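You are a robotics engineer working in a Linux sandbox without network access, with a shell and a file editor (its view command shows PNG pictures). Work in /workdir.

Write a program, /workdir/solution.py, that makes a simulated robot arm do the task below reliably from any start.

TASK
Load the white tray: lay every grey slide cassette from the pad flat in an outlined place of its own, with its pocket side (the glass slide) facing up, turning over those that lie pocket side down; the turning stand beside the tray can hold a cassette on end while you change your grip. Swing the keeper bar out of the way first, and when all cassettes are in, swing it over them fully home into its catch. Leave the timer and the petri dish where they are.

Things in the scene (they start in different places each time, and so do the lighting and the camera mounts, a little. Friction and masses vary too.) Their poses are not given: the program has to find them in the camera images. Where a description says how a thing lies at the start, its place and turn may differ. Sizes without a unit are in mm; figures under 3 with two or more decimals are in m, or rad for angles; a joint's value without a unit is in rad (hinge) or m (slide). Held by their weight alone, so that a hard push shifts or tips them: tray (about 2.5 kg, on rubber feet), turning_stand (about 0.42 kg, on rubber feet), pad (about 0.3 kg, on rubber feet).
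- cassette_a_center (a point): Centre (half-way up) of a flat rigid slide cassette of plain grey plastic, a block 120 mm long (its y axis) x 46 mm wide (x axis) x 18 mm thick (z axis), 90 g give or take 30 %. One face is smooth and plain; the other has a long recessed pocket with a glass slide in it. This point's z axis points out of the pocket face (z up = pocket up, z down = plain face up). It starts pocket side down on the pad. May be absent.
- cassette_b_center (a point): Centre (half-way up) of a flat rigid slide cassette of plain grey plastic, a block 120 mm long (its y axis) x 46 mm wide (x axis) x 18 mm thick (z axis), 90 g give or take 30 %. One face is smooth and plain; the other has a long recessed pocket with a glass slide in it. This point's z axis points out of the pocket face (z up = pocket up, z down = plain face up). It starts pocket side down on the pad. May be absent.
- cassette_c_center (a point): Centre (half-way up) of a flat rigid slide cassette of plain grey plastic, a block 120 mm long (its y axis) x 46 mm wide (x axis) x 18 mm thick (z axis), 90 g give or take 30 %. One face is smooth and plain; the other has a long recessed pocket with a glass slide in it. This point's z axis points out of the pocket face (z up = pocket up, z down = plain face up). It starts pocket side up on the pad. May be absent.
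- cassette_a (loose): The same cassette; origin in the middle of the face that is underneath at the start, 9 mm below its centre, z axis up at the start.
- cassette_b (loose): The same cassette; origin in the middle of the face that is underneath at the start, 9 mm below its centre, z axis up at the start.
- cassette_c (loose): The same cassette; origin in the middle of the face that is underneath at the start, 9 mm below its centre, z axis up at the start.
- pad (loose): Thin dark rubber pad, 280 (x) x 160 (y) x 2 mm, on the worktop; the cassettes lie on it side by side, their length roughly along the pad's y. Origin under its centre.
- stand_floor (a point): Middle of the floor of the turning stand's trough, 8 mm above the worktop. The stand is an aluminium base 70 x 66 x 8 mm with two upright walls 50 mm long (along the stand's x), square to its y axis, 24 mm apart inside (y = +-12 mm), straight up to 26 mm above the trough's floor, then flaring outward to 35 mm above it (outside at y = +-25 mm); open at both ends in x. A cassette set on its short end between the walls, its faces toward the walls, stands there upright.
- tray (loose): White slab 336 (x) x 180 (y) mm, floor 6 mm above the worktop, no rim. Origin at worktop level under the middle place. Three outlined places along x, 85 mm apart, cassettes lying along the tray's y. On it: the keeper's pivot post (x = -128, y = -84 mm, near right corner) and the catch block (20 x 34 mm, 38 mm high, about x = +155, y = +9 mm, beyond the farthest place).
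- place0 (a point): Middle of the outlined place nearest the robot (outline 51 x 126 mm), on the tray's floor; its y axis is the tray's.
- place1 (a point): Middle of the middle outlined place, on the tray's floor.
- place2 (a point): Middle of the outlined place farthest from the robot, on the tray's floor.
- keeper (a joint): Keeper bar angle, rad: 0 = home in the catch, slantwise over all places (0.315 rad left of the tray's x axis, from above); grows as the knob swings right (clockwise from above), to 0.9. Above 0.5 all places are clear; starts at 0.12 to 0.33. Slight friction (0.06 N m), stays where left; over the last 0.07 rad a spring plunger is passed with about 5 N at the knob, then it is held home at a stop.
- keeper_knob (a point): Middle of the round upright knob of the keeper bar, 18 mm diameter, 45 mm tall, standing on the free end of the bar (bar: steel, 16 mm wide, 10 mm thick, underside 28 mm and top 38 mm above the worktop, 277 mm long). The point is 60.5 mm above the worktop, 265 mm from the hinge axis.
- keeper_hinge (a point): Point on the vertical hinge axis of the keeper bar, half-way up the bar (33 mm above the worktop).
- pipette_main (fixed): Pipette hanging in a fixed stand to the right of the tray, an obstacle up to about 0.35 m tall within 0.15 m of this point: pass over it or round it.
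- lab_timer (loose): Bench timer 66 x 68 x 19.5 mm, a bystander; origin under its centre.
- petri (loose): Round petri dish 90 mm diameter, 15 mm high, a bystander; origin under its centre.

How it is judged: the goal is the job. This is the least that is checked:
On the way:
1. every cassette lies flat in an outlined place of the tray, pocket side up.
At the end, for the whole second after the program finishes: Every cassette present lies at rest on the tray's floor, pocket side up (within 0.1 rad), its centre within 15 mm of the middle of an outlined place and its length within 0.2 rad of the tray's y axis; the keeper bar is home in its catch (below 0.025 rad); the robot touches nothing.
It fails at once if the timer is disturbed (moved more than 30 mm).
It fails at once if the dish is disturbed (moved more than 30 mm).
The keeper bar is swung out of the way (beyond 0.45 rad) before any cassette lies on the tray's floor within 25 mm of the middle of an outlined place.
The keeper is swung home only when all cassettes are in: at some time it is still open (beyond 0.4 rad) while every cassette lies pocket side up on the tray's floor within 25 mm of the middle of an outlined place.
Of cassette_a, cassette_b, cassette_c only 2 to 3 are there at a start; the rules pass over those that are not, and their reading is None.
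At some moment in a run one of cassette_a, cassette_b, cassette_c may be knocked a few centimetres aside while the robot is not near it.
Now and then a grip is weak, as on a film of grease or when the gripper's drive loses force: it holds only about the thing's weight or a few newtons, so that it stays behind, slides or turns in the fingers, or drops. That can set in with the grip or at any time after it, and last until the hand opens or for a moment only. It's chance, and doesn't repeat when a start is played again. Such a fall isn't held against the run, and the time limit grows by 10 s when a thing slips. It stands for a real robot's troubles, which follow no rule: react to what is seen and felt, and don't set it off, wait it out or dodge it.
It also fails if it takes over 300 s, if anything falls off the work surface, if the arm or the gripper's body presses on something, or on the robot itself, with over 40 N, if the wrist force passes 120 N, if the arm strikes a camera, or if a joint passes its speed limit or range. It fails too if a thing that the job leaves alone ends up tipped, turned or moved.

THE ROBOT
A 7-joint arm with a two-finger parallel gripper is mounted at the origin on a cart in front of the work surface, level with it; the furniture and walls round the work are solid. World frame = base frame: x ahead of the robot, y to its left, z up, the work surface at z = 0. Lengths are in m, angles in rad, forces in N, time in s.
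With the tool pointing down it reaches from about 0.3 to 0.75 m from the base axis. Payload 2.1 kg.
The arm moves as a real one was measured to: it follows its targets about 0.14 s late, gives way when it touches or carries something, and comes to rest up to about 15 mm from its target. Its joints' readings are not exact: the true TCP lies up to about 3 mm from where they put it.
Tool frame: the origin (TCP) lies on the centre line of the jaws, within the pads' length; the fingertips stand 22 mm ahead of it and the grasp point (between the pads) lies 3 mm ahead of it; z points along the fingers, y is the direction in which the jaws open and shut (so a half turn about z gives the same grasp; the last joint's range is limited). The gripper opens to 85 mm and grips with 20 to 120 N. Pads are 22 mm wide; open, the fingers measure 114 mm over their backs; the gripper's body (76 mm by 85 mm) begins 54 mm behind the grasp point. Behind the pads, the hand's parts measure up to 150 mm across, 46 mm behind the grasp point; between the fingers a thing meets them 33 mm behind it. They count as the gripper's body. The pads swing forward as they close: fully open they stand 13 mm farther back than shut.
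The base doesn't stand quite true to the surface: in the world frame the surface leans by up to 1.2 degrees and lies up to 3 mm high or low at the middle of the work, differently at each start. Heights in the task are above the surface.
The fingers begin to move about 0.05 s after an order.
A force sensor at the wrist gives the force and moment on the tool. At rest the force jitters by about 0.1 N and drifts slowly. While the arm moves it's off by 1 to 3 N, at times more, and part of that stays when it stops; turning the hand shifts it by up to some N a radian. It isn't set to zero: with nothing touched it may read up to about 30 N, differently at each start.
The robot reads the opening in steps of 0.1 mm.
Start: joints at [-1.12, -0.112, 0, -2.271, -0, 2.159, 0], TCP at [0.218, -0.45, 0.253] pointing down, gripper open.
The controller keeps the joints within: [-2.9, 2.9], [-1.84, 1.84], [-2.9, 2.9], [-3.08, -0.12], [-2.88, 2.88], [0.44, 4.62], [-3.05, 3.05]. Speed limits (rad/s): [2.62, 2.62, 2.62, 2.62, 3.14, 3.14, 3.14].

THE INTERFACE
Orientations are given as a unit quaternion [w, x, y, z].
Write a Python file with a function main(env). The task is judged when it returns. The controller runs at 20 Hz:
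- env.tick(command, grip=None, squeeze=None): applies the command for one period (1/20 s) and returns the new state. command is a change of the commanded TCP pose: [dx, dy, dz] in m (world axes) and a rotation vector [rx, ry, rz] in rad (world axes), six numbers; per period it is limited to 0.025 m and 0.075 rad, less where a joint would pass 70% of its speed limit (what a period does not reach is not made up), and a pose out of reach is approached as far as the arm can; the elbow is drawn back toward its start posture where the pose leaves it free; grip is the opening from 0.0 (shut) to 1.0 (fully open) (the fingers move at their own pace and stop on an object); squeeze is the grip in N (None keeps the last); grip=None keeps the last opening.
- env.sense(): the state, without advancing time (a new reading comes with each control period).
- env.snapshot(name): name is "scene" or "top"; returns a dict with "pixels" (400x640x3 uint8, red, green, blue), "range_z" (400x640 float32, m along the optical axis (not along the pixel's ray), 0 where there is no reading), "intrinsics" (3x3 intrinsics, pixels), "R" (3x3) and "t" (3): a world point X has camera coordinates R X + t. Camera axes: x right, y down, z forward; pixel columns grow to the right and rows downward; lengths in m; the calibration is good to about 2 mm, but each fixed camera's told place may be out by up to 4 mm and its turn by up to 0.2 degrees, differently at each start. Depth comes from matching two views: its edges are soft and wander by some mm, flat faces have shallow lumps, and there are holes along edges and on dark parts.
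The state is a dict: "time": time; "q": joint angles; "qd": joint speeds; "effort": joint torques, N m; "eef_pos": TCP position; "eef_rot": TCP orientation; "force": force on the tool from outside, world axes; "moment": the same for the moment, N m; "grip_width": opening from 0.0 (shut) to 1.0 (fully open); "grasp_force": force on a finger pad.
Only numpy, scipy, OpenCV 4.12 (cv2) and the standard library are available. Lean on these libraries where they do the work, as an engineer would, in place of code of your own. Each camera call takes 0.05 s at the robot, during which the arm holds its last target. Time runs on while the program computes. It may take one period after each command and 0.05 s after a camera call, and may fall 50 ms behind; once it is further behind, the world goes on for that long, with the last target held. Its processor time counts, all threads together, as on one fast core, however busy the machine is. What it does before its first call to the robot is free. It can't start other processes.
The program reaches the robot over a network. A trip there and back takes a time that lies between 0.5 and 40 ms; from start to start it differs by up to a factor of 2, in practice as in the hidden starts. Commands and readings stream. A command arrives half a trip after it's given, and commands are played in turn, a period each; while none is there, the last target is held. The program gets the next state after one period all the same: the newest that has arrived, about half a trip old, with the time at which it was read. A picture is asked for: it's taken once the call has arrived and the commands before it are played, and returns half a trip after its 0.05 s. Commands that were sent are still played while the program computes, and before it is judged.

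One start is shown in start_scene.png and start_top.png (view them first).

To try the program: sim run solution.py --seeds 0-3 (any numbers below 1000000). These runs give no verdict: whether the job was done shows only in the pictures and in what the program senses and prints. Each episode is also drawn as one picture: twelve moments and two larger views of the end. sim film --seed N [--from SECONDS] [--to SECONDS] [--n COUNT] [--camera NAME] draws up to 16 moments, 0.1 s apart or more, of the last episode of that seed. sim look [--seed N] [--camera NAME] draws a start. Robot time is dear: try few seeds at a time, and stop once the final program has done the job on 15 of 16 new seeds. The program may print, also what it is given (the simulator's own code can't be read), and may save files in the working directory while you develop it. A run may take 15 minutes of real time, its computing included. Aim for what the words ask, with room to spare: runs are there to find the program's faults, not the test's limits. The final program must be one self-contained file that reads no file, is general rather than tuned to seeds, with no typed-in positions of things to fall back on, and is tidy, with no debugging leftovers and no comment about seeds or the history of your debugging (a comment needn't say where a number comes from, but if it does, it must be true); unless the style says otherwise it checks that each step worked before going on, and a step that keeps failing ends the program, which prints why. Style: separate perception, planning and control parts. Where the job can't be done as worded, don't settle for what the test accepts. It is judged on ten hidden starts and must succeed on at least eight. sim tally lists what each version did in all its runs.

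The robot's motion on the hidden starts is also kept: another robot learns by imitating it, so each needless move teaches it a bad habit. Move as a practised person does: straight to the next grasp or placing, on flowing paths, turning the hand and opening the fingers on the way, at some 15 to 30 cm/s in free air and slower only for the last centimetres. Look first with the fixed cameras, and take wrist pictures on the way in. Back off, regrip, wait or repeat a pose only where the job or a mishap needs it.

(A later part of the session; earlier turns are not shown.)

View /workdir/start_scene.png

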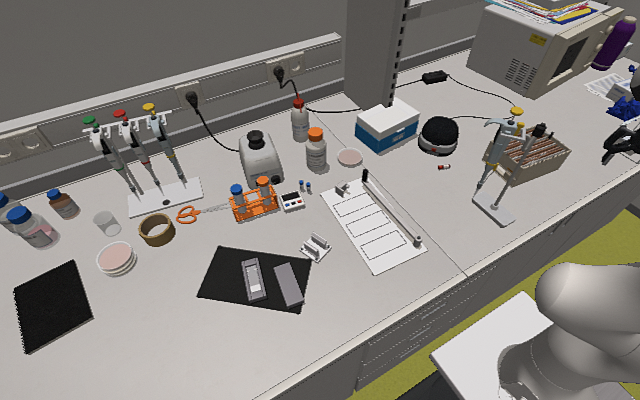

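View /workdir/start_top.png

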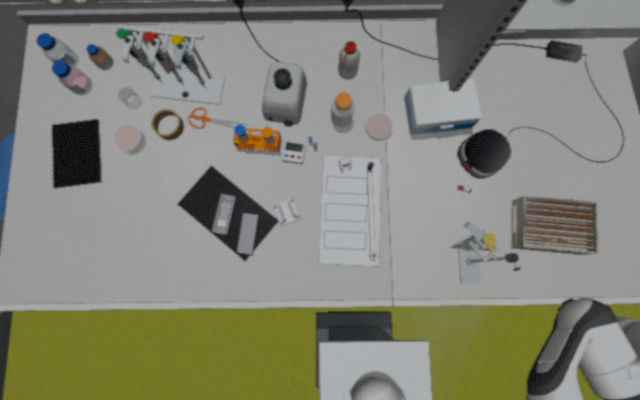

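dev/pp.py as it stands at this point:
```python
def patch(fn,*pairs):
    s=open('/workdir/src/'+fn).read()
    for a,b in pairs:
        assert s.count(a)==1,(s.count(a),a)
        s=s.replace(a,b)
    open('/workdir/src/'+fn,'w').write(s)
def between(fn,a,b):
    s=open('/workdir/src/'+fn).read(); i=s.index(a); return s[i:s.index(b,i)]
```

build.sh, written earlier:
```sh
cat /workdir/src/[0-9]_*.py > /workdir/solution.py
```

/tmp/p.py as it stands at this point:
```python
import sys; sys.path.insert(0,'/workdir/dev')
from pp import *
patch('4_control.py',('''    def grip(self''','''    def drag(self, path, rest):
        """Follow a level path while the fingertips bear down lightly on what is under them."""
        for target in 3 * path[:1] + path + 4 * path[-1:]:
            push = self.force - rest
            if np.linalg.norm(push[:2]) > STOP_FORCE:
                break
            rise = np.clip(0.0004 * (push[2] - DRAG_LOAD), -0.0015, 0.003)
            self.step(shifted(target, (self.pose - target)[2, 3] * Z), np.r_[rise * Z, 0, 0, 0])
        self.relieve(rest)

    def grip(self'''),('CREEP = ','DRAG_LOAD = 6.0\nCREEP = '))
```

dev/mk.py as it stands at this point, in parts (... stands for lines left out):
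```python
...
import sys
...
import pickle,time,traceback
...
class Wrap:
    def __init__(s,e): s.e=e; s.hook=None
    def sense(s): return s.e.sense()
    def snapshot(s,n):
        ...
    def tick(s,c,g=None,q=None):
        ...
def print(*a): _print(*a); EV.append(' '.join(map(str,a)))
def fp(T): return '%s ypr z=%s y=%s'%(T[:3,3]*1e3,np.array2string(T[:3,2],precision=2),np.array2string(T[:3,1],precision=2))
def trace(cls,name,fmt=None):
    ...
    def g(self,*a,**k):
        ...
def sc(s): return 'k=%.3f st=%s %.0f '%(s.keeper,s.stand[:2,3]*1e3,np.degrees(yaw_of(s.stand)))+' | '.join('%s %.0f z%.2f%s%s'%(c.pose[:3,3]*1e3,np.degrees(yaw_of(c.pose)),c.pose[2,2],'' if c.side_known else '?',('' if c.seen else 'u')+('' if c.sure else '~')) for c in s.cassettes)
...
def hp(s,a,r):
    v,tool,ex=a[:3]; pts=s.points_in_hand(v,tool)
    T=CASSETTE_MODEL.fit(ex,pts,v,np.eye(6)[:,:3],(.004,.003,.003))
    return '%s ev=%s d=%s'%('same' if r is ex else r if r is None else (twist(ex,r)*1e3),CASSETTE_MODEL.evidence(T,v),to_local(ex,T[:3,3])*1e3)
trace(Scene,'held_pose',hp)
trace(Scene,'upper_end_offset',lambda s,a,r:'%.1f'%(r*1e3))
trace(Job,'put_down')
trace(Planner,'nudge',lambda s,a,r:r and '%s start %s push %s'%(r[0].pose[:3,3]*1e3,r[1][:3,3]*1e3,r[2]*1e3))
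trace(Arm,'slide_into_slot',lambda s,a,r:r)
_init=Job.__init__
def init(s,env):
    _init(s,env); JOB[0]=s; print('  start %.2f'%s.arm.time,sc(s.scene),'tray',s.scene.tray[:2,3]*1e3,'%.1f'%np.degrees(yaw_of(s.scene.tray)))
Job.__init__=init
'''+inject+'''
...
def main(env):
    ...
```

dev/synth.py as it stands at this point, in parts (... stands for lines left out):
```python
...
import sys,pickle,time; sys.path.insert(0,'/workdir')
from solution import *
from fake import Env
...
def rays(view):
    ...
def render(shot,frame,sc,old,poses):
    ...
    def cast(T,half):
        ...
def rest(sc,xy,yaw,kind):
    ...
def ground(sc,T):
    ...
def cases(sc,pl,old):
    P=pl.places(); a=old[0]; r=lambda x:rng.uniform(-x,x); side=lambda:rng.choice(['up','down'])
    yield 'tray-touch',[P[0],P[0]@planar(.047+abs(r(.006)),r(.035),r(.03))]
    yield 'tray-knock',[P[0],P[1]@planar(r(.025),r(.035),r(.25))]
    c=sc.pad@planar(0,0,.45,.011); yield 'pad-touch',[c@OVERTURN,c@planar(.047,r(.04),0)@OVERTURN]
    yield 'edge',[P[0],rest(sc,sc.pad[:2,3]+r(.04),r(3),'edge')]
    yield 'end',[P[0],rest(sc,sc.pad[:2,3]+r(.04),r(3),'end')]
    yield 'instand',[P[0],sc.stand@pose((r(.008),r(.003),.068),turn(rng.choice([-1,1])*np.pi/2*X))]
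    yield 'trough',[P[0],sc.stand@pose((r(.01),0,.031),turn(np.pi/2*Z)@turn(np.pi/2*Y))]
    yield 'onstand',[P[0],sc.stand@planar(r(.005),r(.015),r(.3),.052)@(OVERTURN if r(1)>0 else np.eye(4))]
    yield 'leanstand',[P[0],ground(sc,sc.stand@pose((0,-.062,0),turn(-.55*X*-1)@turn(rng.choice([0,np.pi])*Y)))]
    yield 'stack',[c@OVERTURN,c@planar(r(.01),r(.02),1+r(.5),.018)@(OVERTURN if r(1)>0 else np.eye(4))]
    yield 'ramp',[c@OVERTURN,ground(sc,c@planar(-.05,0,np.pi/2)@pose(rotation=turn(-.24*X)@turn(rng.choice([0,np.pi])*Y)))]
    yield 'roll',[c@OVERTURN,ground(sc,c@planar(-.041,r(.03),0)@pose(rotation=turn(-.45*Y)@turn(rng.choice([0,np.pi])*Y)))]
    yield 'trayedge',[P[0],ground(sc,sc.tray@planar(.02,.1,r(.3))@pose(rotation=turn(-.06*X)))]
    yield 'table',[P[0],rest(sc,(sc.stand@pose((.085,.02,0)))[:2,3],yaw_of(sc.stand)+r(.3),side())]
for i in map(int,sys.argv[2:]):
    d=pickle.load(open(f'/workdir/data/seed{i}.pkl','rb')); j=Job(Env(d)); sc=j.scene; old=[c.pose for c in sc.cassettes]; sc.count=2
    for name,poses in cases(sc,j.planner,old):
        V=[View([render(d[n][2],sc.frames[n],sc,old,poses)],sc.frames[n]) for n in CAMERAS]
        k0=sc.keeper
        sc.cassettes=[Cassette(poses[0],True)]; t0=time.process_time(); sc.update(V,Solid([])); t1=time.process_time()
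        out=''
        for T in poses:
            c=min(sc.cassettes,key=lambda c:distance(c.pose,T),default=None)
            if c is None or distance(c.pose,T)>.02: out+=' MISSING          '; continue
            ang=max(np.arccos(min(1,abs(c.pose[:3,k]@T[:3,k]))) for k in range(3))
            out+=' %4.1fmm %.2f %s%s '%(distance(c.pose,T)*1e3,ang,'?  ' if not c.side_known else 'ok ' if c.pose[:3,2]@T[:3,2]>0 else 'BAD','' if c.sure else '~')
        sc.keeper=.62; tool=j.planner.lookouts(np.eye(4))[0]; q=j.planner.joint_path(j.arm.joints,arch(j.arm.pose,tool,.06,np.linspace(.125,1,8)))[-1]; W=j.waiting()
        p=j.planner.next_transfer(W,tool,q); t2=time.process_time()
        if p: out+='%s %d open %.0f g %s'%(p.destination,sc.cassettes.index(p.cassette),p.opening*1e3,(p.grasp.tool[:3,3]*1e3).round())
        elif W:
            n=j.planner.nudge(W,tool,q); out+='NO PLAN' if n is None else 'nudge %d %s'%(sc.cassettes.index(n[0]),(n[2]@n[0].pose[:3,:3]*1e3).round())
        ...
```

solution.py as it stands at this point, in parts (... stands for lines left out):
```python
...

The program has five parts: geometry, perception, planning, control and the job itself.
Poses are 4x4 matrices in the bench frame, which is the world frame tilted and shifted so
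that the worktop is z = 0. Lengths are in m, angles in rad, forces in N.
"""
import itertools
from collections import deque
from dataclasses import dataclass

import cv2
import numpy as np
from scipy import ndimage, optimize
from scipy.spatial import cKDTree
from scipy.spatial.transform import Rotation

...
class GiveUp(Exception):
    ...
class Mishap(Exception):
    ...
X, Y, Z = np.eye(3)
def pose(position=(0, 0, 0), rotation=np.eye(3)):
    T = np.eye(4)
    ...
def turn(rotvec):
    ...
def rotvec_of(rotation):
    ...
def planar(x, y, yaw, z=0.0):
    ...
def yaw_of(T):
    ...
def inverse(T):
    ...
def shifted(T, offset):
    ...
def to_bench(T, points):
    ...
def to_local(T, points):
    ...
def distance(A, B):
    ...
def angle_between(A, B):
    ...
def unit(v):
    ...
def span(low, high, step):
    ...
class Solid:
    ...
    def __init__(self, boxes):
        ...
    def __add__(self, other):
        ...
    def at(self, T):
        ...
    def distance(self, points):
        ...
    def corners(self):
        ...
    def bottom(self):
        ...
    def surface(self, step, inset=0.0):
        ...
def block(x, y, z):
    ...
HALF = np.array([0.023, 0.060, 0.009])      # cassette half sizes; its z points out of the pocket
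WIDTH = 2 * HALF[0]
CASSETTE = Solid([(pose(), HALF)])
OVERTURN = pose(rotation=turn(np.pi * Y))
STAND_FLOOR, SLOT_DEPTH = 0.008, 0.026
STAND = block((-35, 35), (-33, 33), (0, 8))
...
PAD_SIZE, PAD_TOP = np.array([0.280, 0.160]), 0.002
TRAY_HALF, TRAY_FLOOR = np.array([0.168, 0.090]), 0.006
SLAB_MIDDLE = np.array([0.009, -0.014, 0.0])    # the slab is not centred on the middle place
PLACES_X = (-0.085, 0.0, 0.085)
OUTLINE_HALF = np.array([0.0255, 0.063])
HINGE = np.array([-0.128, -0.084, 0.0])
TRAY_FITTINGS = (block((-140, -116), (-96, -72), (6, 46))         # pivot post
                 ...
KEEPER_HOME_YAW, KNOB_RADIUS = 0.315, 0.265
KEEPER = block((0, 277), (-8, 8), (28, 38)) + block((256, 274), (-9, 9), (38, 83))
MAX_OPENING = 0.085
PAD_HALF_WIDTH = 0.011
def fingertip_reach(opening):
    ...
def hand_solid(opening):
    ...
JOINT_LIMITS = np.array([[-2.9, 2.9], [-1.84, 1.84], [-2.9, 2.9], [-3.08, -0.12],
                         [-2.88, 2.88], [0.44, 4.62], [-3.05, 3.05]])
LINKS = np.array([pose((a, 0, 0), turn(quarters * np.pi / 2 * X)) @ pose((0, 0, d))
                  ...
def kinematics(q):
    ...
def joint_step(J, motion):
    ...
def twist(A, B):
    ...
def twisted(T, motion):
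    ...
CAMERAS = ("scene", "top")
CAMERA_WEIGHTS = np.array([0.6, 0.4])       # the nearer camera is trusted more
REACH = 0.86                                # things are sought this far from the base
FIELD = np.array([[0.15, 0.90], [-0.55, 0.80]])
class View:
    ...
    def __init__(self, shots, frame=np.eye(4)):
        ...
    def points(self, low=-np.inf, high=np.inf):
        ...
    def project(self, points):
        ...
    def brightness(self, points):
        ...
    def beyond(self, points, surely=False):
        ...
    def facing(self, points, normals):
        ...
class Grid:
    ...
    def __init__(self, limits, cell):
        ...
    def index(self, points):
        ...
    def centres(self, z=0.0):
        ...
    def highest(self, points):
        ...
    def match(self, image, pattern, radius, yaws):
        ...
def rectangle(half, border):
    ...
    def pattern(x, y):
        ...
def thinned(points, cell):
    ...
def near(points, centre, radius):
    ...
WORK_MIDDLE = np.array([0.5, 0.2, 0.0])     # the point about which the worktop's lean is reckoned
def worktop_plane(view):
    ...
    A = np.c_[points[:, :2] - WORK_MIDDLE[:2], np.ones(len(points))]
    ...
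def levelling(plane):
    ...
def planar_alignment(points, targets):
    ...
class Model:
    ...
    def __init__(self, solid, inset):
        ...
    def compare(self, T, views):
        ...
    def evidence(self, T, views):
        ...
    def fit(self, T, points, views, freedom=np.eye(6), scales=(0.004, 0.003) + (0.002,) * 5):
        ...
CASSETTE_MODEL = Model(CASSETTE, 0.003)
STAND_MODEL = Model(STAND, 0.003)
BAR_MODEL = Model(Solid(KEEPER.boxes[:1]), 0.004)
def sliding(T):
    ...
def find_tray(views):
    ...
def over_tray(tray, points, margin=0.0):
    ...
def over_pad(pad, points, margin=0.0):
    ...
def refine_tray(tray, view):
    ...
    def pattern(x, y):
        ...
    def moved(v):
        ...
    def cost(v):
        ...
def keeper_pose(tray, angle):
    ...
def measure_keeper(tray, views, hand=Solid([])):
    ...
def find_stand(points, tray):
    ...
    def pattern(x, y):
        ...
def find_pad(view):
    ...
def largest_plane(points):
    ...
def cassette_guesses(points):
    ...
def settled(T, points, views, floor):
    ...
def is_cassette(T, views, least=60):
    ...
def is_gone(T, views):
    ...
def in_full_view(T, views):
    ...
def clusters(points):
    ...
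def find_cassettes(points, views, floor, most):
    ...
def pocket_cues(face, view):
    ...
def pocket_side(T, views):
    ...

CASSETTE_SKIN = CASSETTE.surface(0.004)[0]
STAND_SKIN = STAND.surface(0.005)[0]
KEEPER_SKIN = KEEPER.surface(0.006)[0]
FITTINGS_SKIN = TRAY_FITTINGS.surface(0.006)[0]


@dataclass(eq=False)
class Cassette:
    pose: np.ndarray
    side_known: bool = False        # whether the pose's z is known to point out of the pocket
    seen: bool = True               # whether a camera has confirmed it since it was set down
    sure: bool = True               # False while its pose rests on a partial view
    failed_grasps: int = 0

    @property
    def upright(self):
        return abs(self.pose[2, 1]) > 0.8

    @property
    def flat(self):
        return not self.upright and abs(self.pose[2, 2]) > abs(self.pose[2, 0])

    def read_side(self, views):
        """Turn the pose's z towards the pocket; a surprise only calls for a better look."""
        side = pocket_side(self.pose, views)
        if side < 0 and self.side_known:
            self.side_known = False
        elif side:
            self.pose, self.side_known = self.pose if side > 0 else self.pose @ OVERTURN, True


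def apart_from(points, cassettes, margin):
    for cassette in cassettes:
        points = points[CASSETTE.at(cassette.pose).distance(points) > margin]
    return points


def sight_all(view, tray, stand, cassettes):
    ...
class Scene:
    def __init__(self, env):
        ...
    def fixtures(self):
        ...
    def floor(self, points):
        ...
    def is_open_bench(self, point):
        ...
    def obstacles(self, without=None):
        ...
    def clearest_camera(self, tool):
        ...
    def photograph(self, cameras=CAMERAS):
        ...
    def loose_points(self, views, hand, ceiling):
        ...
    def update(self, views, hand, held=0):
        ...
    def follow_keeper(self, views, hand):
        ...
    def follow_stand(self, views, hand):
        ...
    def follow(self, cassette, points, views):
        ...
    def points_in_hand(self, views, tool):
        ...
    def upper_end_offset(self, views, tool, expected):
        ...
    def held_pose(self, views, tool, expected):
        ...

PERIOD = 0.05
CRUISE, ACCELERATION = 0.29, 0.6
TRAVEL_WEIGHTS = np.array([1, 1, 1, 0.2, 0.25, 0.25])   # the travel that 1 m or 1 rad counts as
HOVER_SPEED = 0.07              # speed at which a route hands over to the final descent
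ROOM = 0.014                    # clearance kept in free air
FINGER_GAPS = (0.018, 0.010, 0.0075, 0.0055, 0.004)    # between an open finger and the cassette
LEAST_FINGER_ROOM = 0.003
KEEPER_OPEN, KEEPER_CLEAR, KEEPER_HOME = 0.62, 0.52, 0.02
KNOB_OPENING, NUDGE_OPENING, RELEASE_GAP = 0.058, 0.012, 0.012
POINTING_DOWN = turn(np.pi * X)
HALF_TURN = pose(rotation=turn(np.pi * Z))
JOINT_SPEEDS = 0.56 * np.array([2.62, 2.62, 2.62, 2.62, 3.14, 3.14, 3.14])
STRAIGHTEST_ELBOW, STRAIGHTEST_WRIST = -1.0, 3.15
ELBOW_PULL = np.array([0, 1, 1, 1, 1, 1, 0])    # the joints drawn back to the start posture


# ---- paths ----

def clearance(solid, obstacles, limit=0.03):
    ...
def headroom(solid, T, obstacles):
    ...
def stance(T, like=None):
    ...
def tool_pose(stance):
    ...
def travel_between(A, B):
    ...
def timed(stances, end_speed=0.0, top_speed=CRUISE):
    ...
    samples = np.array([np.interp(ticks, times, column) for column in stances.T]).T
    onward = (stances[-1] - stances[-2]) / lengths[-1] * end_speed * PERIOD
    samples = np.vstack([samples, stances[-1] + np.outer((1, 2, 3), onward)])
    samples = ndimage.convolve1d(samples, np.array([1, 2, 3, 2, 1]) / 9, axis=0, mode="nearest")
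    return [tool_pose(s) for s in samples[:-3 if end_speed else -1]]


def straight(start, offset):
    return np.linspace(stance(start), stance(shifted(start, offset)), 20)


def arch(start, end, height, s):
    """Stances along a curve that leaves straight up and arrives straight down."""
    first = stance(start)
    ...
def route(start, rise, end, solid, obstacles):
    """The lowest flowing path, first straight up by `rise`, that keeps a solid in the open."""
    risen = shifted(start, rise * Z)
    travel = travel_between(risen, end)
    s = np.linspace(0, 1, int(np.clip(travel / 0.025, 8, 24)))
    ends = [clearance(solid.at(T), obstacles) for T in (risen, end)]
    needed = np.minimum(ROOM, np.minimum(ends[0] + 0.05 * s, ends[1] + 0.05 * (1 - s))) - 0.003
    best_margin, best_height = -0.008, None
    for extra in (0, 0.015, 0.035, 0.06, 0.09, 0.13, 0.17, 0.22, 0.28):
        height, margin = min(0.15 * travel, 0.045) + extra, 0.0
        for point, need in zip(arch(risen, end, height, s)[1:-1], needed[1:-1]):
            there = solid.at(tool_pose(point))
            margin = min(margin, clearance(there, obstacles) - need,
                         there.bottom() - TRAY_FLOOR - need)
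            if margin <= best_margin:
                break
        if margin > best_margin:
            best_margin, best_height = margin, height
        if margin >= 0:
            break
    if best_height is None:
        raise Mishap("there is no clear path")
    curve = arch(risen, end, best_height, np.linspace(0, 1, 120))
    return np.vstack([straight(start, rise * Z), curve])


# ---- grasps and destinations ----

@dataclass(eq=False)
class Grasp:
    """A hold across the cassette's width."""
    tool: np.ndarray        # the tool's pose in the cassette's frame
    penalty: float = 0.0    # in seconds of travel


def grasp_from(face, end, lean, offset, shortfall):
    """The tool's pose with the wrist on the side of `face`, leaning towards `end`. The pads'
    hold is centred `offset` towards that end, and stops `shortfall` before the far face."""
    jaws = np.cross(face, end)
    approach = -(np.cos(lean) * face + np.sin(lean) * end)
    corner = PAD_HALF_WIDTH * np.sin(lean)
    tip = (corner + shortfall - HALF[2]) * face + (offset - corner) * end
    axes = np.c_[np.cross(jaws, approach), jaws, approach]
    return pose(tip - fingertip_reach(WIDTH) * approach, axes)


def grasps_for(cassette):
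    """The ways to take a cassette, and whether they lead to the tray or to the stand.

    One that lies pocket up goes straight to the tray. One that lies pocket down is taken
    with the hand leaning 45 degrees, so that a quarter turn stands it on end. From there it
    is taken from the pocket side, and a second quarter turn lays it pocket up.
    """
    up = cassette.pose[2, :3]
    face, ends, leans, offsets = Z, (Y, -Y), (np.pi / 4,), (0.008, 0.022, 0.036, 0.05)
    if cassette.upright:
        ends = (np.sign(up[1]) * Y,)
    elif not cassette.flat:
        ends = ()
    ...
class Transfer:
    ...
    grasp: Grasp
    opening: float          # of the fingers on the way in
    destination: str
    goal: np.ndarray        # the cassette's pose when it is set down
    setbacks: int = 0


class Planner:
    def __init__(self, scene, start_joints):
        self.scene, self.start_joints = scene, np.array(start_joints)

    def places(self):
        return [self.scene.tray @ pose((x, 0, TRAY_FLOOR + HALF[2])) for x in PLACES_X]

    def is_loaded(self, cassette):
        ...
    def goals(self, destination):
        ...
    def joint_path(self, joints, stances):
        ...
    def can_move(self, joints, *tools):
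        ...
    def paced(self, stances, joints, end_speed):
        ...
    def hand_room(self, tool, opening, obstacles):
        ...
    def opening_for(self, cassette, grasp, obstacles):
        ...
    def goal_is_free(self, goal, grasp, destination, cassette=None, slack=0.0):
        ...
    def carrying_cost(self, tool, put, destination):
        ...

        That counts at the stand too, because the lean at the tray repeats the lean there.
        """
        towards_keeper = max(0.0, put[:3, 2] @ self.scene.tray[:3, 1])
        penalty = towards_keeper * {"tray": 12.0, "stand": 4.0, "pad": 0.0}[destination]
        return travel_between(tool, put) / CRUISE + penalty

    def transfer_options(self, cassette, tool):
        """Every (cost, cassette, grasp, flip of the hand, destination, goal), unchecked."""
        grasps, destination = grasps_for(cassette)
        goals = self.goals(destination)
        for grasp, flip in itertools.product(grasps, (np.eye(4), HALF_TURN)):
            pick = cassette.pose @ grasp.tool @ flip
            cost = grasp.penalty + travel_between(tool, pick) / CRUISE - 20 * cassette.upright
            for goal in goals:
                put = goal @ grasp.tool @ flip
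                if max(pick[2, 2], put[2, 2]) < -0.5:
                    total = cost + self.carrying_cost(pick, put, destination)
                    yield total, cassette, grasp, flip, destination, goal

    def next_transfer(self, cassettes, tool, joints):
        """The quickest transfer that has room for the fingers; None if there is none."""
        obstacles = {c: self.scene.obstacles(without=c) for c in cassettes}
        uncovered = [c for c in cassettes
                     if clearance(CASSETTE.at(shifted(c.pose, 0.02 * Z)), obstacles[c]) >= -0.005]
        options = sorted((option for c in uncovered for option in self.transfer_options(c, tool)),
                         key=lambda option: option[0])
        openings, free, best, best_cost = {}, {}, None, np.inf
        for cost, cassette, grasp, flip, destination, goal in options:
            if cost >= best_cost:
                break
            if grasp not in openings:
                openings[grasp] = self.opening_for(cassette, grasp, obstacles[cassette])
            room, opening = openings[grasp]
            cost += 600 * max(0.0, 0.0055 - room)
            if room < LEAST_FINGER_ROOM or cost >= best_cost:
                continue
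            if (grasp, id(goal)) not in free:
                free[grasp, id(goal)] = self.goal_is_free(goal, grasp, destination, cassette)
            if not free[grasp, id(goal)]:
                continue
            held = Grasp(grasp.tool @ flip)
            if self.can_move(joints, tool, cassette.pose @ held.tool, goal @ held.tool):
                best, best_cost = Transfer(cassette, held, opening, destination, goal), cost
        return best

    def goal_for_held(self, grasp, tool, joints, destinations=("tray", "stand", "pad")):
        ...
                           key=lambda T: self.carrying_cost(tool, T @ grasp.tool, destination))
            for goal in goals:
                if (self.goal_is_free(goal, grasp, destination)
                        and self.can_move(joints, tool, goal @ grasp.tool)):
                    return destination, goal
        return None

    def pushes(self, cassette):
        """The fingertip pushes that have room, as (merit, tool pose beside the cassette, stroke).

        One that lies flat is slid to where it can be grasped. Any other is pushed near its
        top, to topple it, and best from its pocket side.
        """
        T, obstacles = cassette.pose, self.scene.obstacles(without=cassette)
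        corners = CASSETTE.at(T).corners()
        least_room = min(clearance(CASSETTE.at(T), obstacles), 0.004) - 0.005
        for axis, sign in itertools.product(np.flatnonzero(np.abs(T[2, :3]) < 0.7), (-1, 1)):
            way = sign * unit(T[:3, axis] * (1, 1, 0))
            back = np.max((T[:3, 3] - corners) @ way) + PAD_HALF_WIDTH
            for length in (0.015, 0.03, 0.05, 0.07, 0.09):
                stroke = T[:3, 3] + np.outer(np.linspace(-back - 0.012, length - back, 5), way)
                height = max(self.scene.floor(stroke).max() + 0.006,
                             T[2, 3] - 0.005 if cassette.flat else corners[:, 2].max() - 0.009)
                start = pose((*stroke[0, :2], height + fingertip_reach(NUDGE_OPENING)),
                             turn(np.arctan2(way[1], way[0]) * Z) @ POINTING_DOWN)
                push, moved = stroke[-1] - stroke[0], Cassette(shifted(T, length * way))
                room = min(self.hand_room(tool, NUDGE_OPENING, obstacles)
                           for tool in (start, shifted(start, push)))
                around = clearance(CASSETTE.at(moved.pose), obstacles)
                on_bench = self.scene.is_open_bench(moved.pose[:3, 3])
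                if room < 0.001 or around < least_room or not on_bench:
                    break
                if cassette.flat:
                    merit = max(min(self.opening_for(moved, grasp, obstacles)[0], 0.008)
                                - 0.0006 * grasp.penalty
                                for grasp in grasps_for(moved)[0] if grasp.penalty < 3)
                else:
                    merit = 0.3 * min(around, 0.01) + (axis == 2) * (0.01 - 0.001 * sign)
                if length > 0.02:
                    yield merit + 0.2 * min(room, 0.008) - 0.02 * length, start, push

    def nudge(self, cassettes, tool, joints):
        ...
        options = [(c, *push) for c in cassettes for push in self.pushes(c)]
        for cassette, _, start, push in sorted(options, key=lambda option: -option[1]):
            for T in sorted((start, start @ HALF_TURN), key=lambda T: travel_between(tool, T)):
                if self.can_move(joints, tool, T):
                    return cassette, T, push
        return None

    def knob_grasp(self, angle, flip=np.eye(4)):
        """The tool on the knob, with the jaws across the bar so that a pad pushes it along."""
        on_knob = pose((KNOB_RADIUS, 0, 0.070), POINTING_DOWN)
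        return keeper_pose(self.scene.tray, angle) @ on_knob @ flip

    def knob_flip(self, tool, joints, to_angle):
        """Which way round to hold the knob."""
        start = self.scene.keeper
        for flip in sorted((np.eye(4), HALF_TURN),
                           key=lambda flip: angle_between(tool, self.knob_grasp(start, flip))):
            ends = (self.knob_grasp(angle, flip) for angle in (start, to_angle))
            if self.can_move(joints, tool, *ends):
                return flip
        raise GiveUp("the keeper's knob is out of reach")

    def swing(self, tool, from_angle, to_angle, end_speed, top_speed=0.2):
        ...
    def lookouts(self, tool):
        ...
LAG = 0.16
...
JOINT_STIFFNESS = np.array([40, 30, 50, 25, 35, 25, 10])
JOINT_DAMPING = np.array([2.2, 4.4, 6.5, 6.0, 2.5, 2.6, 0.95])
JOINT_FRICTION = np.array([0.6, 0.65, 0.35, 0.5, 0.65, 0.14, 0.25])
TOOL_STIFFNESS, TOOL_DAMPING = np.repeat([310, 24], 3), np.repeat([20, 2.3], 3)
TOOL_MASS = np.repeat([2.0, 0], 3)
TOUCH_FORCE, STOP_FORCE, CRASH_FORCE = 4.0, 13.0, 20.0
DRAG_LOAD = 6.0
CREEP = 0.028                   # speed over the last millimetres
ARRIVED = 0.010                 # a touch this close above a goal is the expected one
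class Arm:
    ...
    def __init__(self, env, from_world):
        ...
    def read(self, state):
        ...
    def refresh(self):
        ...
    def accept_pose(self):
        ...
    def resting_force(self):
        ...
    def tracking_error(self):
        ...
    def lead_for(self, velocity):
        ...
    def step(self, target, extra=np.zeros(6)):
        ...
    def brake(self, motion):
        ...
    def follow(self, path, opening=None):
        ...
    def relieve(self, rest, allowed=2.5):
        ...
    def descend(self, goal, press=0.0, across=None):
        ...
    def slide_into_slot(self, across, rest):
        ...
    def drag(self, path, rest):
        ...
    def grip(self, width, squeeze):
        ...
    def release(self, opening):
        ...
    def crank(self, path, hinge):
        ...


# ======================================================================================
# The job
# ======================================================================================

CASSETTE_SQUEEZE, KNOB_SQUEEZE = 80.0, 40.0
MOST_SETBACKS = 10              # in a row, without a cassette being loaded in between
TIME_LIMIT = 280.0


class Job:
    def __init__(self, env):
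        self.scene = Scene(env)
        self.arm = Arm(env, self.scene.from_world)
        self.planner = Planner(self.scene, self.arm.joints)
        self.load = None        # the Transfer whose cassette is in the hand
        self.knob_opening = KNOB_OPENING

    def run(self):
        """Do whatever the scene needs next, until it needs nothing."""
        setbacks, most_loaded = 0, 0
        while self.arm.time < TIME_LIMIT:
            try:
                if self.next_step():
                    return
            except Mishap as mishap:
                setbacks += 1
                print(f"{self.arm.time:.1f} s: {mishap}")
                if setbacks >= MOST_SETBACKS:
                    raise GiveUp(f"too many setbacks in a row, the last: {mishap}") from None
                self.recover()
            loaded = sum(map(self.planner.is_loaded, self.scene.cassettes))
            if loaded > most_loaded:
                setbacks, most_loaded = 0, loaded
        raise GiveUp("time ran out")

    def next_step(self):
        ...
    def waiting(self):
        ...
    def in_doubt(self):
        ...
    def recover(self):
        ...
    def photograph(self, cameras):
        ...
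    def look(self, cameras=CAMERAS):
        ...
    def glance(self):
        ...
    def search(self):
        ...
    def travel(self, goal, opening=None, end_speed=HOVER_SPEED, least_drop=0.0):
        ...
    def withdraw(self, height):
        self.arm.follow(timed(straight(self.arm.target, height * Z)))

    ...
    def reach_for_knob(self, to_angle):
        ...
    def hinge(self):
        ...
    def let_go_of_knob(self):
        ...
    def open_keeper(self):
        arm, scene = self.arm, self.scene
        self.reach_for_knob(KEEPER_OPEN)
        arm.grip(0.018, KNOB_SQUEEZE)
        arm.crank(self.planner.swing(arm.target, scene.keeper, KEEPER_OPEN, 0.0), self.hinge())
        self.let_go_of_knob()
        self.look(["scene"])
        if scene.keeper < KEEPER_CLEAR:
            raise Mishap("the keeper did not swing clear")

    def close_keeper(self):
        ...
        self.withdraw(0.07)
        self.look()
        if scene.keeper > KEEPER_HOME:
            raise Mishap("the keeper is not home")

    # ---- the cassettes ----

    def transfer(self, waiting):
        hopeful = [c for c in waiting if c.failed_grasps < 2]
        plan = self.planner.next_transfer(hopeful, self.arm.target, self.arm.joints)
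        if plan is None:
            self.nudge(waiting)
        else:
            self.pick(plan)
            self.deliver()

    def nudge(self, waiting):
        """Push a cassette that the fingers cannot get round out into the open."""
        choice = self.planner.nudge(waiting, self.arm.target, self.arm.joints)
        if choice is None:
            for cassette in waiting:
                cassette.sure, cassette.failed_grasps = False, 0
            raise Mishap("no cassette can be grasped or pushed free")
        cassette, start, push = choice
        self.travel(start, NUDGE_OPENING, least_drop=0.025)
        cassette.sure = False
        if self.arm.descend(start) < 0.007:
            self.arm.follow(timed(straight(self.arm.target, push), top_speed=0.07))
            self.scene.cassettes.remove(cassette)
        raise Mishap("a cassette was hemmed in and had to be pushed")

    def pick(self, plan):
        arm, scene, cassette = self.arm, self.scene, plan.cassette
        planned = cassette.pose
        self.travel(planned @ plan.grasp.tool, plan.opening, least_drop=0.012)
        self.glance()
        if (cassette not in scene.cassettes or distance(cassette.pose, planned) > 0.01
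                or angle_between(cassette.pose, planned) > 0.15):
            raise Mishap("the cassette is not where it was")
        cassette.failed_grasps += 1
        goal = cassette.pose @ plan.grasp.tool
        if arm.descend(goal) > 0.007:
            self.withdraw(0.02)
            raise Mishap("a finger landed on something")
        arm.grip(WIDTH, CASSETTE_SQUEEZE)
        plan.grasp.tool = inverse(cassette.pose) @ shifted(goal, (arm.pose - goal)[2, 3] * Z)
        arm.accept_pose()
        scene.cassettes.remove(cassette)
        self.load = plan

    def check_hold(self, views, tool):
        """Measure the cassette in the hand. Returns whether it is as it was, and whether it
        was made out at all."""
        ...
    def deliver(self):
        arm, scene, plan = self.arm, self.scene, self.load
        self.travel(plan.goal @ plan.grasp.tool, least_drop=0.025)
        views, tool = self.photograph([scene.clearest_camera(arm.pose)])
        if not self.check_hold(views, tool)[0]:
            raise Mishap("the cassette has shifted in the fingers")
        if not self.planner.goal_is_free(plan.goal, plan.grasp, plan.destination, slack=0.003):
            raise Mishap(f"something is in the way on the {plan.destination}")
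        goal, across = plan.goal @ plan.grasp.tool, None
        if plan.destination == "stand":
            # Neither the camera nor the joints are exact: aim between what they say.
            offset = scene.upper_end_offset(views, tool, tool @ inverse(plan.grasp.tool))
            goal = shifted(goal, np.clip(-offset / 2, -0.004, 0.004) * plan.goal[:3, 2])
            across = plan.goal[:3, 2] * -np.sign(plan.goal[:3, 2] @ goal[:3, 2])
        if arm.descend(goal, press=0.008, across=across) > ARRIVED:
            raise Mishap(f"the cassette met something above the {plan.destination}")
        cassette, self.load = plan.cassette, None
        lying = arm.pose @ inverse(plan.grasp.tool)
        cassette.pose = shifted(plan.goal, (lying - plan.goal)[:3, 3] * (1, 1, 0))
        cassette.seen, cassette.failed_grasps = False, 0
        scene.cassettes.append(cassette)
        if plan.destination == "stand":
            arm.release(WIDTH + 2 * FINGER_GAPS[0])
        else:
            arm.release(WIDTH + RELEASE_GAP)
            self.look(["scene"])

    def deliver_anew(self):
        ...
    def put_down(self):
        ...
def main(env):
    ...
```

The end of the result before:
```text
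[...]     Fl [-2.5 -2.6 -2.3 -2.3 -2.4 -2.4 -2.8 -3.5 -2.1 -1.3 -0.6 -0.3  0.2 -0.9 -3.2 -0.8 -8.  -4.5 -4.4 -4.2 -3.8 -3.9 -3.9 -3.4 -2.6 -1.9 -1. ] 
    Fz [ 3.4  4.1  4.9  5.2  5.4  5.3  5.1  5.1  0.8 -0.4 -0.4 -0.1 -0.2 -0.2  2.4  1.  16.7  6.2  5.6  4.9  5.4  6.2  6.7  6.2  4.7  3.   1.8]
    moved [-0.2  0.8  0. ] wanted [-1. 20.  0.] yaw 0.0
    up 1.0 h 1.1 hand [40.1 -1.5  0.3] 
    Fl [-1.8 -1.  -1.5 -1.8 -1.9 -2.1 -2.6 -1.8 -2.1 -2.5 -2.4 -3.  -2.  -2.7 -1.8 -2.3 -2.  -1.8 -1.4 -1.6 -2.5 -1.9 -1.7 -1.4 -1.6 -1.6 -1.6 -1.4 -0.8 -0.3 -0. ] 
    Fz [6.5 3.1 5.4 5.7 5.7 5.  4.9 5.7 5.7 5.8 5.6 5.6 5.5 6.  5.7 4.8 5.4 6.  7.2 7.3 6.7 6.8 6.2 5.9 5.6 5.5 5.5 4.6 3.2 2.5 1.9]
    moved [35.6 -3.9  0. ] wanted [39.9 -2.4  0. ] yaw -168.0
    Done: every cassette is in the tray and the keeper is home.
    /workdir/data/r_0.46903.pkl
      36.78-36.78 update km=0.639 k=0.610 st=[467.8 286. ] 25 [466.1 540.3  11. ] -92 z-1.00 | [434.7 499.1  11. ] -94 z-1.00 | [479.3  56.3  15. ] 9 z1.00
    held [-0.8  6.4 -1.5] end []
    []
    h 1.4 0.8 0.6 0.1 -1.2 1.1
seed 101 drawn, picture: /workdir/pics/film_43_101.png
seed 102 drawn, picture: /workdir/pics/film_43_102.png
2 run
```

```bash
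cd /workdir && export OMP_NUM_THREADS=1 OPENBLAS_NUM_THREADS=1 && cat > /tmp/p.py <<'E'
import sys; sys.path.insert(0,'/workdir/dev')
from pp import *
patch('3_planning.py',
('LEAST_FINGER_ROOM = 0.003\nKEEPER_OPEN, KEEPER_CLEAR, KEEPER_HOME = 0.62, 0.52, 0.02','FAIR_ROOM, TIGHT_ROOM = 0.005, 0.003    # round a finger on its way to a grasp\nKEEPER_OPEN, KEEPER_CLEAR, KEEPER_HOME = (0.78, 0.70, 0.62), 0.52, 0.02'),
('KNOB_OPENING, NUDGE_OPENING,','KNOB_OPENING, PUSH_OPENING,'),
('''def straight(start, offset):
    return np.linspace(stance(start), stance(shifted(start, offset)), 20)''','''def straight(start, end):
    return np.linspace(stance(start), stance(end, stance(start)), 20)'''),
('straight(start, rise * Z), curve','straight(start, risen), curve'),
('''class Planner:
''','''@dataclass(eq=False)
class Nudge:
    """A fingertip stroke that moves a cassette which cannot be grasped where it lies."""
    cassette: Cassette
    start: np.ndarray       # tool poses
    end: np.ndarray
    opening: float
    from_above: bool        # the fingertips bear on its top, not against its side
    result: np.ndarray      # its pose afterwards; None if it is toppled
    merit: float


def is_covered(T, obstacles):
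    """Whether something is in the way of lifting a cassette."""
    return clearance(CASSETTE.at(shifted(T, 0.02 * Z)), obstacles) < -0.005


def can_slide(start, end, obstacles):
    """Whether a cassette can slide between two poses without running into anything new."""
    gaps = [clearance(CASSETTE.at(twisted(start, share * twist(start, end))), obstacles)
            for share in np.linspace(0, 1, 5)]
    return min(gaps) >= max(min(gaps[0], 0.004) - 0.005, -0.007)


class Planner:
'''),
('''    def next_transfer(self, cassettes, tool, joints):''','''    def next_transfer(self, cassettes, tool, joints, least_room):'''),
('''        uncovered = [c for c in cassettes
                     if clearance(CASSETTE.at(shifted(c.pose, 0.02 * Z)), obstacles[c]) >= -0.005]
''','''        uncovered = [c for c in cassettes if not is_covered(c.pose, obstacles[c])]
'''),
('''            cost += 600 * max(0.0, 0.0055 - room)
            if room < LEAST_FINGER_ROOM or cost >= best_cost:''','''            cost += 900 * max(0.0, 0.0075 - room)
            if room < least_room + 0.002 * cassette.failed_grasps or cost >= best_cost:'''),
(between('3_planning.py','    def pushes','    def knob_grasp'),'''    def ease_of_grasp(self, T, obstacles):
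        """The finger room that a cassette would have, less a little for an awkward grasp."""
        cassette = Cassette(T)
        return max(min(self.opening_for(cassette, grasp, obstacles)[0], 0.008) - 0.0006 * grasp.penalty
                   for grasp in grasps_for(cassette)[0] if grasp.penalty < 3)

    def drag_to(self, cassette, result, obstacles, merit):
        """The stroke, if any has room, that draws a cassette along with the fingertips on top."""
        T = cassette.pose
        upward = np.eye(4) if T[2, 2] > 0 else OVERTURN
        for offset, opening in ((0, 0.045), (-0.03, 0.025), (0.03, 0.025)):
            touch = upward @ pose((0, offset, HALF[2] + fingertip_reach(opening)), POINTING_DOWN)
            if min(self.hand_room(P @ touch, opening, obstacles) for P in (T, result)) > 0.006:
                yield Nudge(cassette, T @ touch, result @ touch, opening, True, result, merit)
                return

    def drags_home(self, cassette, obstacles):
        """The drags that take a cassette, lying pocket up on the tray, into a place close by."""
        T = cassette.pose
        for goal in self.goals("tray"):
            if (distance(T, goal) < 0.1 and angle_between(T, goal) < 0.6
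                    and clearance(CASSETTE.at(goal), obstacles) > 0.006
                    and can_slide(T, goal, obstacles)):
                yield from self.drag_to(cassette, goal, obstacles, -distance(T, goal))

    def drags_free(self, cassette, obstacles):
        """The drags that give a cassette on the tray room to be grasped."""
        T = cassette.pose
        for axis, length in itertools.product((0, 1), (-0.05, -0.025, 0.025, 0.05)):
            result = shifted(T, length * unit(T[:3, axis] * (1, 1, 0)))
            if can_slide(T, result, obstacles) and not is_covered(result, obstacles):
                merit = self.ease_of_grasp(result, obstacles) - 0.02 * abs(length)
                yield from self.drag_to(cassette, result, obstacles, merit)

    def pushes(self, cassette, obstacles):
        """The pushes against a cassette's sides that have room.

        One that lies flat is slid to where it can be grasped. Any other is pushed near its
        top, to topple it, and best from its pocket side.
        """
        T = cassette.pose
        corners = CASSETTE.at(T).corners()
        height = T[2, 3] - 0.005 if cassette.flat else corners[:, 2].max() - 0.009
        for axis, sign in itertools.product(np.flatnonzero(np.abs(T[2, :3]) < 0.7), (-1, 1)):
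            way = sign * unit(T[:3, axis] * (1, 1, 0))
            back = np.max((T[:3, 3] - corners) @ way) + PAD_HALF_WIDTH
            for length in (0.03, 0.05, 0.07, 0.09):
                stroke = T[:3, 3] + np.outer(np.linspace(-back - 0.01, length - back, 5), way)
                tip = max(height, self.scene.floor(stroke).max() + 0.006)
                start, end = (planar(x, y, np.arctan2(way[1], way[0]), tip)
                              @ pose(fingertip_reach(PUSH_OPENING) * Z, POINTING_DOWN)
                              for x, y, _ in stroke[[0, -1]])
                result = shifted(T, length * way)
                room = min(self.hand_room(tool, PUSH_OPENING, obstacles) for tool in (start, end))
                if not (room > 0.001 and can_slide(T, result, obstacles)
                        and self.scene.is_open_bench(result[:3, 3])):
                    break
                merit = 0.2 * min(room, 0.008) - 0.02 * length
                if not cassette.flat:
                    merit += 0.3 * clearance(CASSETTE.at(result), obstacles, 0.01)
                    merit += (axis == 2) * (0.01 - 0.001 * sign)
                    yield Nudge(cassette, start, end, PUSH_OPENING, False, None, merit)
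                elif not is_covered(result, obstacles):
                    merit += self.ease_of_grasp(result, obstacles)
                    yield Nudge(cassette, start, end, PUSH_OPENING, False, result, merit)

    def nudge(self, cassettes, tool, joints, may_drag):
        """The best stroke for cassettes that cannot be grasped; None if there is none.

        Dragging needs a slippery floor: the tray is one, the rubber pad is not.
        """
        obstacles = {c: self.scene.obstacles(without=c) for c in cassettes}
        on_tray = [c for c in cassettes if may_drag and abs(c.pose[2, 2]) > 0.98
                   and over_tray(self.scene.tray, c.pose[:3, 3], 0.03)]
        homeward = (n for c in on_tray for n in self.drags_home(c, obstacles[c]))
        freeing = itertools.chain((n for c in on_tray for n in self.drags_free(c, obstacles[c])),
                                  (n for c in cassettes for n in self.pushes(c, obstacles[c])))
        for options in (homeward, freeing):
            for n in sorted(options, key=lambda n: -n.merit):
                for flip in sorted(FLIPS, key=lambda flip: travel_between(tool, n.start @ flip)):
                    if self.can_move(joints, tool, n.start @ flip, n.end @ flip):
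                        return replace(n, start=n.start @ flip, end=n.end @ flip)
        return None

    def open_angle(self):
        """The widest opening of the keeper that keeps the hand and the bar well off other things."""
        clutter = self.scene.clutter
        for angle in KEEPER_OPEN:
            bar = KEEPER.at(keeper_pose(self.scene.tray, angle))
            hand_room = self.hand_room(self.knob_grasp(angle), MAX_OPENING, clutter)
            if min(hand_room, clearance(bar, clutter)) > ROOM:
                break
        return angle

'''),
('''HALF_TURN = pose(rotation=turn(np.pi * Z))
''','''HALF_TURN = pose(rotation=turn(np.pi * Z))
FLIPS = (np.eye(4), HALF_TURN)  # the two ways round of the hand that give the same grasp
'''),
('itertools.product(grasps, (np.eye(4), HALF_TURN))','itertools.product(grasps, FLIPS)'),
('''sorted((np.eye(4), HALF_TURN),
                           key=lambda flip: angle_between''','''sorted(FLIPS, key=lambda flip: angle_between'''),
)
patch('1_geometry.py',('import dataclass\n','import dataclass, replace\n'))
patch('5_job.py',
('timed(straight(self.arm.target, height * Z))','timed(straight(self.arm.target, shifted(self.arm.target, height * Z)))'),
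('''        self.reach_for_knob(KEEPER_OPEN)''','''        angle = self.planner.open_angle()
        self.reach_for_knob(angle)'''),
('scene.keeper, KEEPER_OPEN, 0.0','scene.keeper, angle, 0.0'),
('''        self.knob_opening = KNOB_OPENING
''','''        self.knob_opening = KNOB_OPENING
        self.nudges = 0
'''),
('''MOST_SETBACKS = 10              # in a row, without a cassette being loaded in between
''','''MOST_SETBACKS, MOST_NUDGES = 10, 8      # in a row, without a cassette being loaded in between
'''),
('''                setbacks, most_loaded = 0, loaded''','''                setbacks, self.nudges, most_loaded = 0, 0, loaded'''),
(between('5_job.py','    def transfer','    def pick'),'''    def transfer(self, waiting):
        """Move a cassette on by a grasp with fair room; else by a nudge; else by a tight grasp."""
        planner, start = self.planner, (self.arm.target, self.arm.joints)
        hopeful = [c for c in waiting if c.failed_grasps < 2]
        plan = (planner.next_transfer(hopeful, *start, FAIR_ROOM)
                or planner.nudge(waiting, *start, may_drag=self.nudges % 3 < 2)
                or planner.next_transfer(hopeful, *start, TIGHT_ROOM)
                or planner.nudge(waiting, *start, may_drag=True))
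        if plan is None:
            for cassette in waiting:
                cassette.sure, cassette.failed_grasps = False, 0
            raise Mishap("no cassette can be grasped or nudged free")
        if isinstance(plan, Nudge):
            self.nudge(plan)
        else:
            self.pick(plan)
            self.deliver()

    def nudge(self, plan):
        arm, cassette = self.arm, plan.cassette
        self.nudges += 1
        if self.nudges > MOST_NUDGES:
            raise GiveUp("a cassette stays hemmed in however it is nudged")
        print(f"{arm.time:.1f} s: a cassette cannot be grasped where it lies; nudging it")
        self.travel(plan.start, plan.opening, least_drop=0.025)
        rest = arm.resting_force()
        if arm.descend(plan.start, press=0.008 * plan.from_above) > 0.007:
            cassette.sure = False
            raise Mishap("a finger landed on something")
        stroke = timed(straight(arm.target, plan.end), top_speed=0.07)
        if plan.from_above:
            arm.drag(stroke, rest)
        else:
            arm.follow(stroke + 2 * stroke[-1:])
        if plan.result is None:
            self.scene.cassettes.remove(cassette)
        else:
            cassette.pose, cassette.seen, cassette.failed_grasps = plan.result, False, 0
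        self.look()

'''),
('''        cassette.seen, cassette.failed_grasps = False, 0
        scene.cassettes.append(cassette)
''','''        cassette.seen = False
        scene.cassettes.append(cassette)
        for other in scene.cassettes:
            other.failed_grasps = 0     # with this one moved, all deserve a fresh try
'''))
s=open('/workdir/dev/mk.py').read()
s=s.replace("'%s start %s push %s'%(r[0].pose[:3,3]*1e3,r[1][:3,3]*1e3,r[2]*1e3)","'%s top %s start %s push %s'%(r.cassette.pose[:3,3]*1e3,r.from_above,r.start[:3,3]*1e3,(r.end-r.start)[:3,3]*1e3)")
open('/workdir/dev/mk.py','w').write(s)
s=open('/workdir/dev/synth.py').read()
s=s.replace("sc.keeper=.62;","sc.keeper=.77;").replace("next_transfer(W,tool,q)","next_transfer(W,tool,q,FAIR_ROOM)")
s=s.replace("n=j.planner.nudge(W,tool,q); out+='NO PLAN' if n is None else 'nudge %d %s'%(sc.cassettes.index(n[0]),(n[2]@n[0].pose[:3,:3]*1e3).round())",
"""
            for md in (True,False):
                n=j.planner.nudge(W,tool,q,md); out+=' NO PLAN' if n is None else ' %s %d %s %.4f'%('drag' if n.from_above else 'push',sc.cassettes.index(n.cassette),((n.end-n.start)[:3,3]@sc.tray[:3,:3]*1e3).round()[:2],n.merit)
                if n is None or not n.from_above: break""")
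s=s.replace("    yield 'tray-knock'","""    yield 'tray-101',[P[0],P[0]@planar(.047,-.017,0)]
    yield 'tray-10',[P[1],P[1]@planar(-.047,-.03,0)]
    yield 'tray-12',[P[1],P[1]@planar(.048,-.02,0.03)]
    yield 'underbar0',[P[1],P[0]@planar(0,-.05,0.1)]
    yield 'underbar1',[P[0],P[1]@planar(0,-.085,0.1)]
    yield 'catch',[P[1],P[2]@planar(.028,0,0)]
    yield 'post',[P[1],P[0]@planar(-.04,0,0)]
    yield 'tray-knock'""").replace("sc.count=2","sc.count=2; print('open',j.planner.open_angle())").replace("        k0=sc.keeper\n","        k0=sc.keeper\n")
open('/workdir/dev/synth.py','w').write(s)
E
python3 /tmp/p.py && sh dev/build.sh && awk 'length>100{print FILENAME": "FNR": "$0}' solution.py; python3 dev/synth.py 3 0 2
```

```text
solution.py: 1262:         return max(min(self.opening_for(cassette, grasp, obstacles)[0], 0.008) - 0.0006 * grasp.penalty
solution.py: 1344:         """The widest opening of the keeper that keeps the hand and the bar well off other things."""
solution.py: 1361:         for flip in sorted(FLIPS, key=lambda flip: angle_between(tool, self.knob_grasp(start, flip))):
open 0.78
0 tray-touch   0.0mm 0.00 ok    1.7mm 0.00 ok   drag 1 [32. 19.] -0.0371 push 1 [  1. -40.] 0.0048    ms [ 83. 208. 158.]
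0 tray-101     0.0mm 0.00 ok    2.0mm 0.02 ok   drag 1 [36. 18.] -0.0402 push 1 [ -1. -40.] 0.0051    ms [ 44. 223. 181.]
0 tray-10      0.0mm 0.00 ok    1.3mm 0.00 ok   drag 1 [-38.  31.] -0.0492 NO PLAN    ms [ 78. 200.  56.]
0 tray-12      0.0mm 0.00 ok    1.8mm 0.04 ok   drag 1 [32. 20.] -0.0377 push 1 [  6. -80.] 0.0078    ms [ 68. 196. 743.]
0 underbar0    0.0mm 0.00 ok    0.6mm 0.02 ok   drag 1 [-0. 51.] -0.0506 NO PLAN    ms [73.  4. 61.]
0 underbar1    0.0mm 0.00 ok    2.2mm 0.02 ok   drag 1 [-2. 86.] -0.0856 NO PLAN    ms [76.  4. 71.]
0 catch        0.0mm 0.00 ok    1.4mm 0.00 ok   NO PLAN    ms [80.  3. 47.]
0 post         0.0mm 0.00 ok    0.7mm 0.00 ok  tray 1 open 66 g [ 0.  0. 12.]    ms [94. 40.  0.]
0 tray-knock   0.0mm 0.00 ok    1.5mm 0.00 ok  tray 1 open 66 g [ 0.  0. 12.]    ms [74. 31.  0.]
0 pad-touch    0.0mm 0.00 ok    1.2mm 0.02 ok   push 0 [80.  2.] 0.0082    ms [ 77. 134. 894.]
0 edge         0.0mm 0.00 ok    0.4mm 0.01 ?  ~  push 1 [29. 27.] 0.0150    ms [ 84.   4. 114.]
0 end          0.0mm 0.00 ok    2.0mm 0.01 ok   push 1 [39.  8.] 0.0150    ms [ 88. 254.  97.]
0 instand      0.0mm 0.00 ok    1.5mm 0.01 ok  tray 1 open 82 g [ 0. 14. 14.]    ms [98. 23.  0.]
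0 trough       0.0mm 0.00 ok    2.2mm 0.02 ?    push 1 [-37. -16.] 0.0010    ms [89.  4. 74.]
0 onstand      0.0mm 0.00 ok    2.6mm 0.04 ok  tray 1 open 66 g [ 0.  0. 12.]    ms [79. 49.  0.]
0 leanstand    0.0mm 0.00 ok    2.1mm 0.03 ok  tray 1 open 66 g [ 0.  0. 12.]    ms [73. 56.  0.]
0 stack        0.0mm 0.00 ok    2.6mm 0.04 ok  tray 1 open 66 g [ 0.  0. 17.]    ms [81. 95.  0.]
0 ramp         0.0mm 0.00 ok    2.6mm 0.04 ok  tray 1 open 66 g [ 0.  0. 12.]    ms [86. 59.  0.]
0 roll         0.0mm 0.00 ok    1.2mm 0.02 ok  stand 1 open 66 g [  0. -14. -19.]    ms [74. 94.  0.]
0 trayedge     0.0mm 0.00 ok    2.5mm 0.04 ok  tray 1 open 66 g [ 0.  0. 12.]    ms [77. 52.  0.]
0 table        0.0mm 0.00 ok    1.5mm 0.01 ok  tray 1 open 66 g [ 0.  0. 12.]    ms [80. 39.  0.]
open 0.78
2 tray-touch   0.0mm 0.00 ok    2.5mm 0.01 ok   drag 1 [32. -6.] -0.0328 push 1 [  0. -40.] -0.0019    ms [ 75. 253. 334.]
2 tray-101     0.0mm 0.00 ok    2.6mm 0.00 ok   drag 1 [36. 18.] -0.0398 push 1 [ -0. -40.] -0.0022    ms [ 69. 204. 190.]
2 tray-10      4.3mm 0.09 ok    0.7mm 0.02 ok   NO PLAN    ms [ 46. 251.  54.]
2 tray-12      0.0mm 0.00 ok    0.1mm 0.01 ok   drag 1 [34. 20.] -0.0393 push 1 [  2. -80.] 0.0082    ms [ 72. 243. 875.]
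2 underbar0    0.0mm 0.00 ok    1.1mm 0.01 ok   drag 1 [-1. 51.] -0.0508 NO PLAN    ms [74.  4. 56.]
2 underbar1    0.0mm 0.00 ok   MISSING              ms [109.   3.   0.]
2 catch        0.0mm 0.00 ok    1.8mm 0.00 ok   NO PLAN    ms [76.  4. 56.]
2 post         0.0mm 0.00 ok    1.4mm 0.01 ok  tray 1 open 66 g [ 0.  0. 12.]    ms [87. 40.  0.]
2 tray-knock   0.0mm 0.00 ok    2.6mm 0.02 ok  tray 1 open 66 g [ 0.  0. 12.]    ms [76. 32.  0.]
2 pad-touch    0.0mm 0.00 ok    2.4mm 0.02 ok   push 1 [-79.  -9.] 0.0080    ms [ 78. 118. 997.]
2 edge         0.0mm 0.00 ok    2.0mm 0.02 ok   push 1 [ 29. -27.] 0.0150    ms [ 89.   4. 122.]
2 end          0.0mm 0.00 ok    2.0mm 0.06 ?  ~ tray 1 open 82 g [ 0. 14. 14.]    ms [88. 28.  0.]
2 instand      0.0mm 0.00 ok    0.4mm 0.02 ok  tray 1 open 82 g [ 0. 14. 14.]    ms [97. 22.  0.]
2 trough       0.0mm 0.00 ok    0.5mm 0.01 ?    push 1 [-34. -21.] 0.0010    ms [92.  4. 86.]
2 onstand      0.0mm 0.00 ok    1.4mm 0.02 ok  stand 1 open 66 g [  0. -14. -14.]    ms [87. 19.  0.]
2 leanstand    0.0mm 0.00 ok    1.0mm 0.03 ok  stand 1 open 66 g [  0.  14. -14.]    ms [72. 16.  0.]
2 stack        0.0mm 0.00 ok    2.5mm 0.02 ok  tray 1 open 66 g [ 0.  0. 17.]    ms [89. 92.  0.]
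2 ramp         0.0mm 0.00 ok    2.4mm 0.03 ok  tray 1 open 66 g [ 0.  0. 12.]    ms [70. 50.  0.]
2 roll         0.0mm 0.00 ok    2.0mm 0.04 ok  tray 1 open 66 g [ 0.  0. 17.]    ms [ 90. 111.   0.]
2 trayedge     0.0mm 0.00 ok    2.5mm 0.04 ok  tray 1 open 66 g [ 0.  0. 12.]    ms [79. 51.  0.]
2 table        0.0mm 0.00 ok    1.6mm 0.01 ok  stand 1 open 66 g [  0.  14. -14.]    ms [77. 37.  0.]
```

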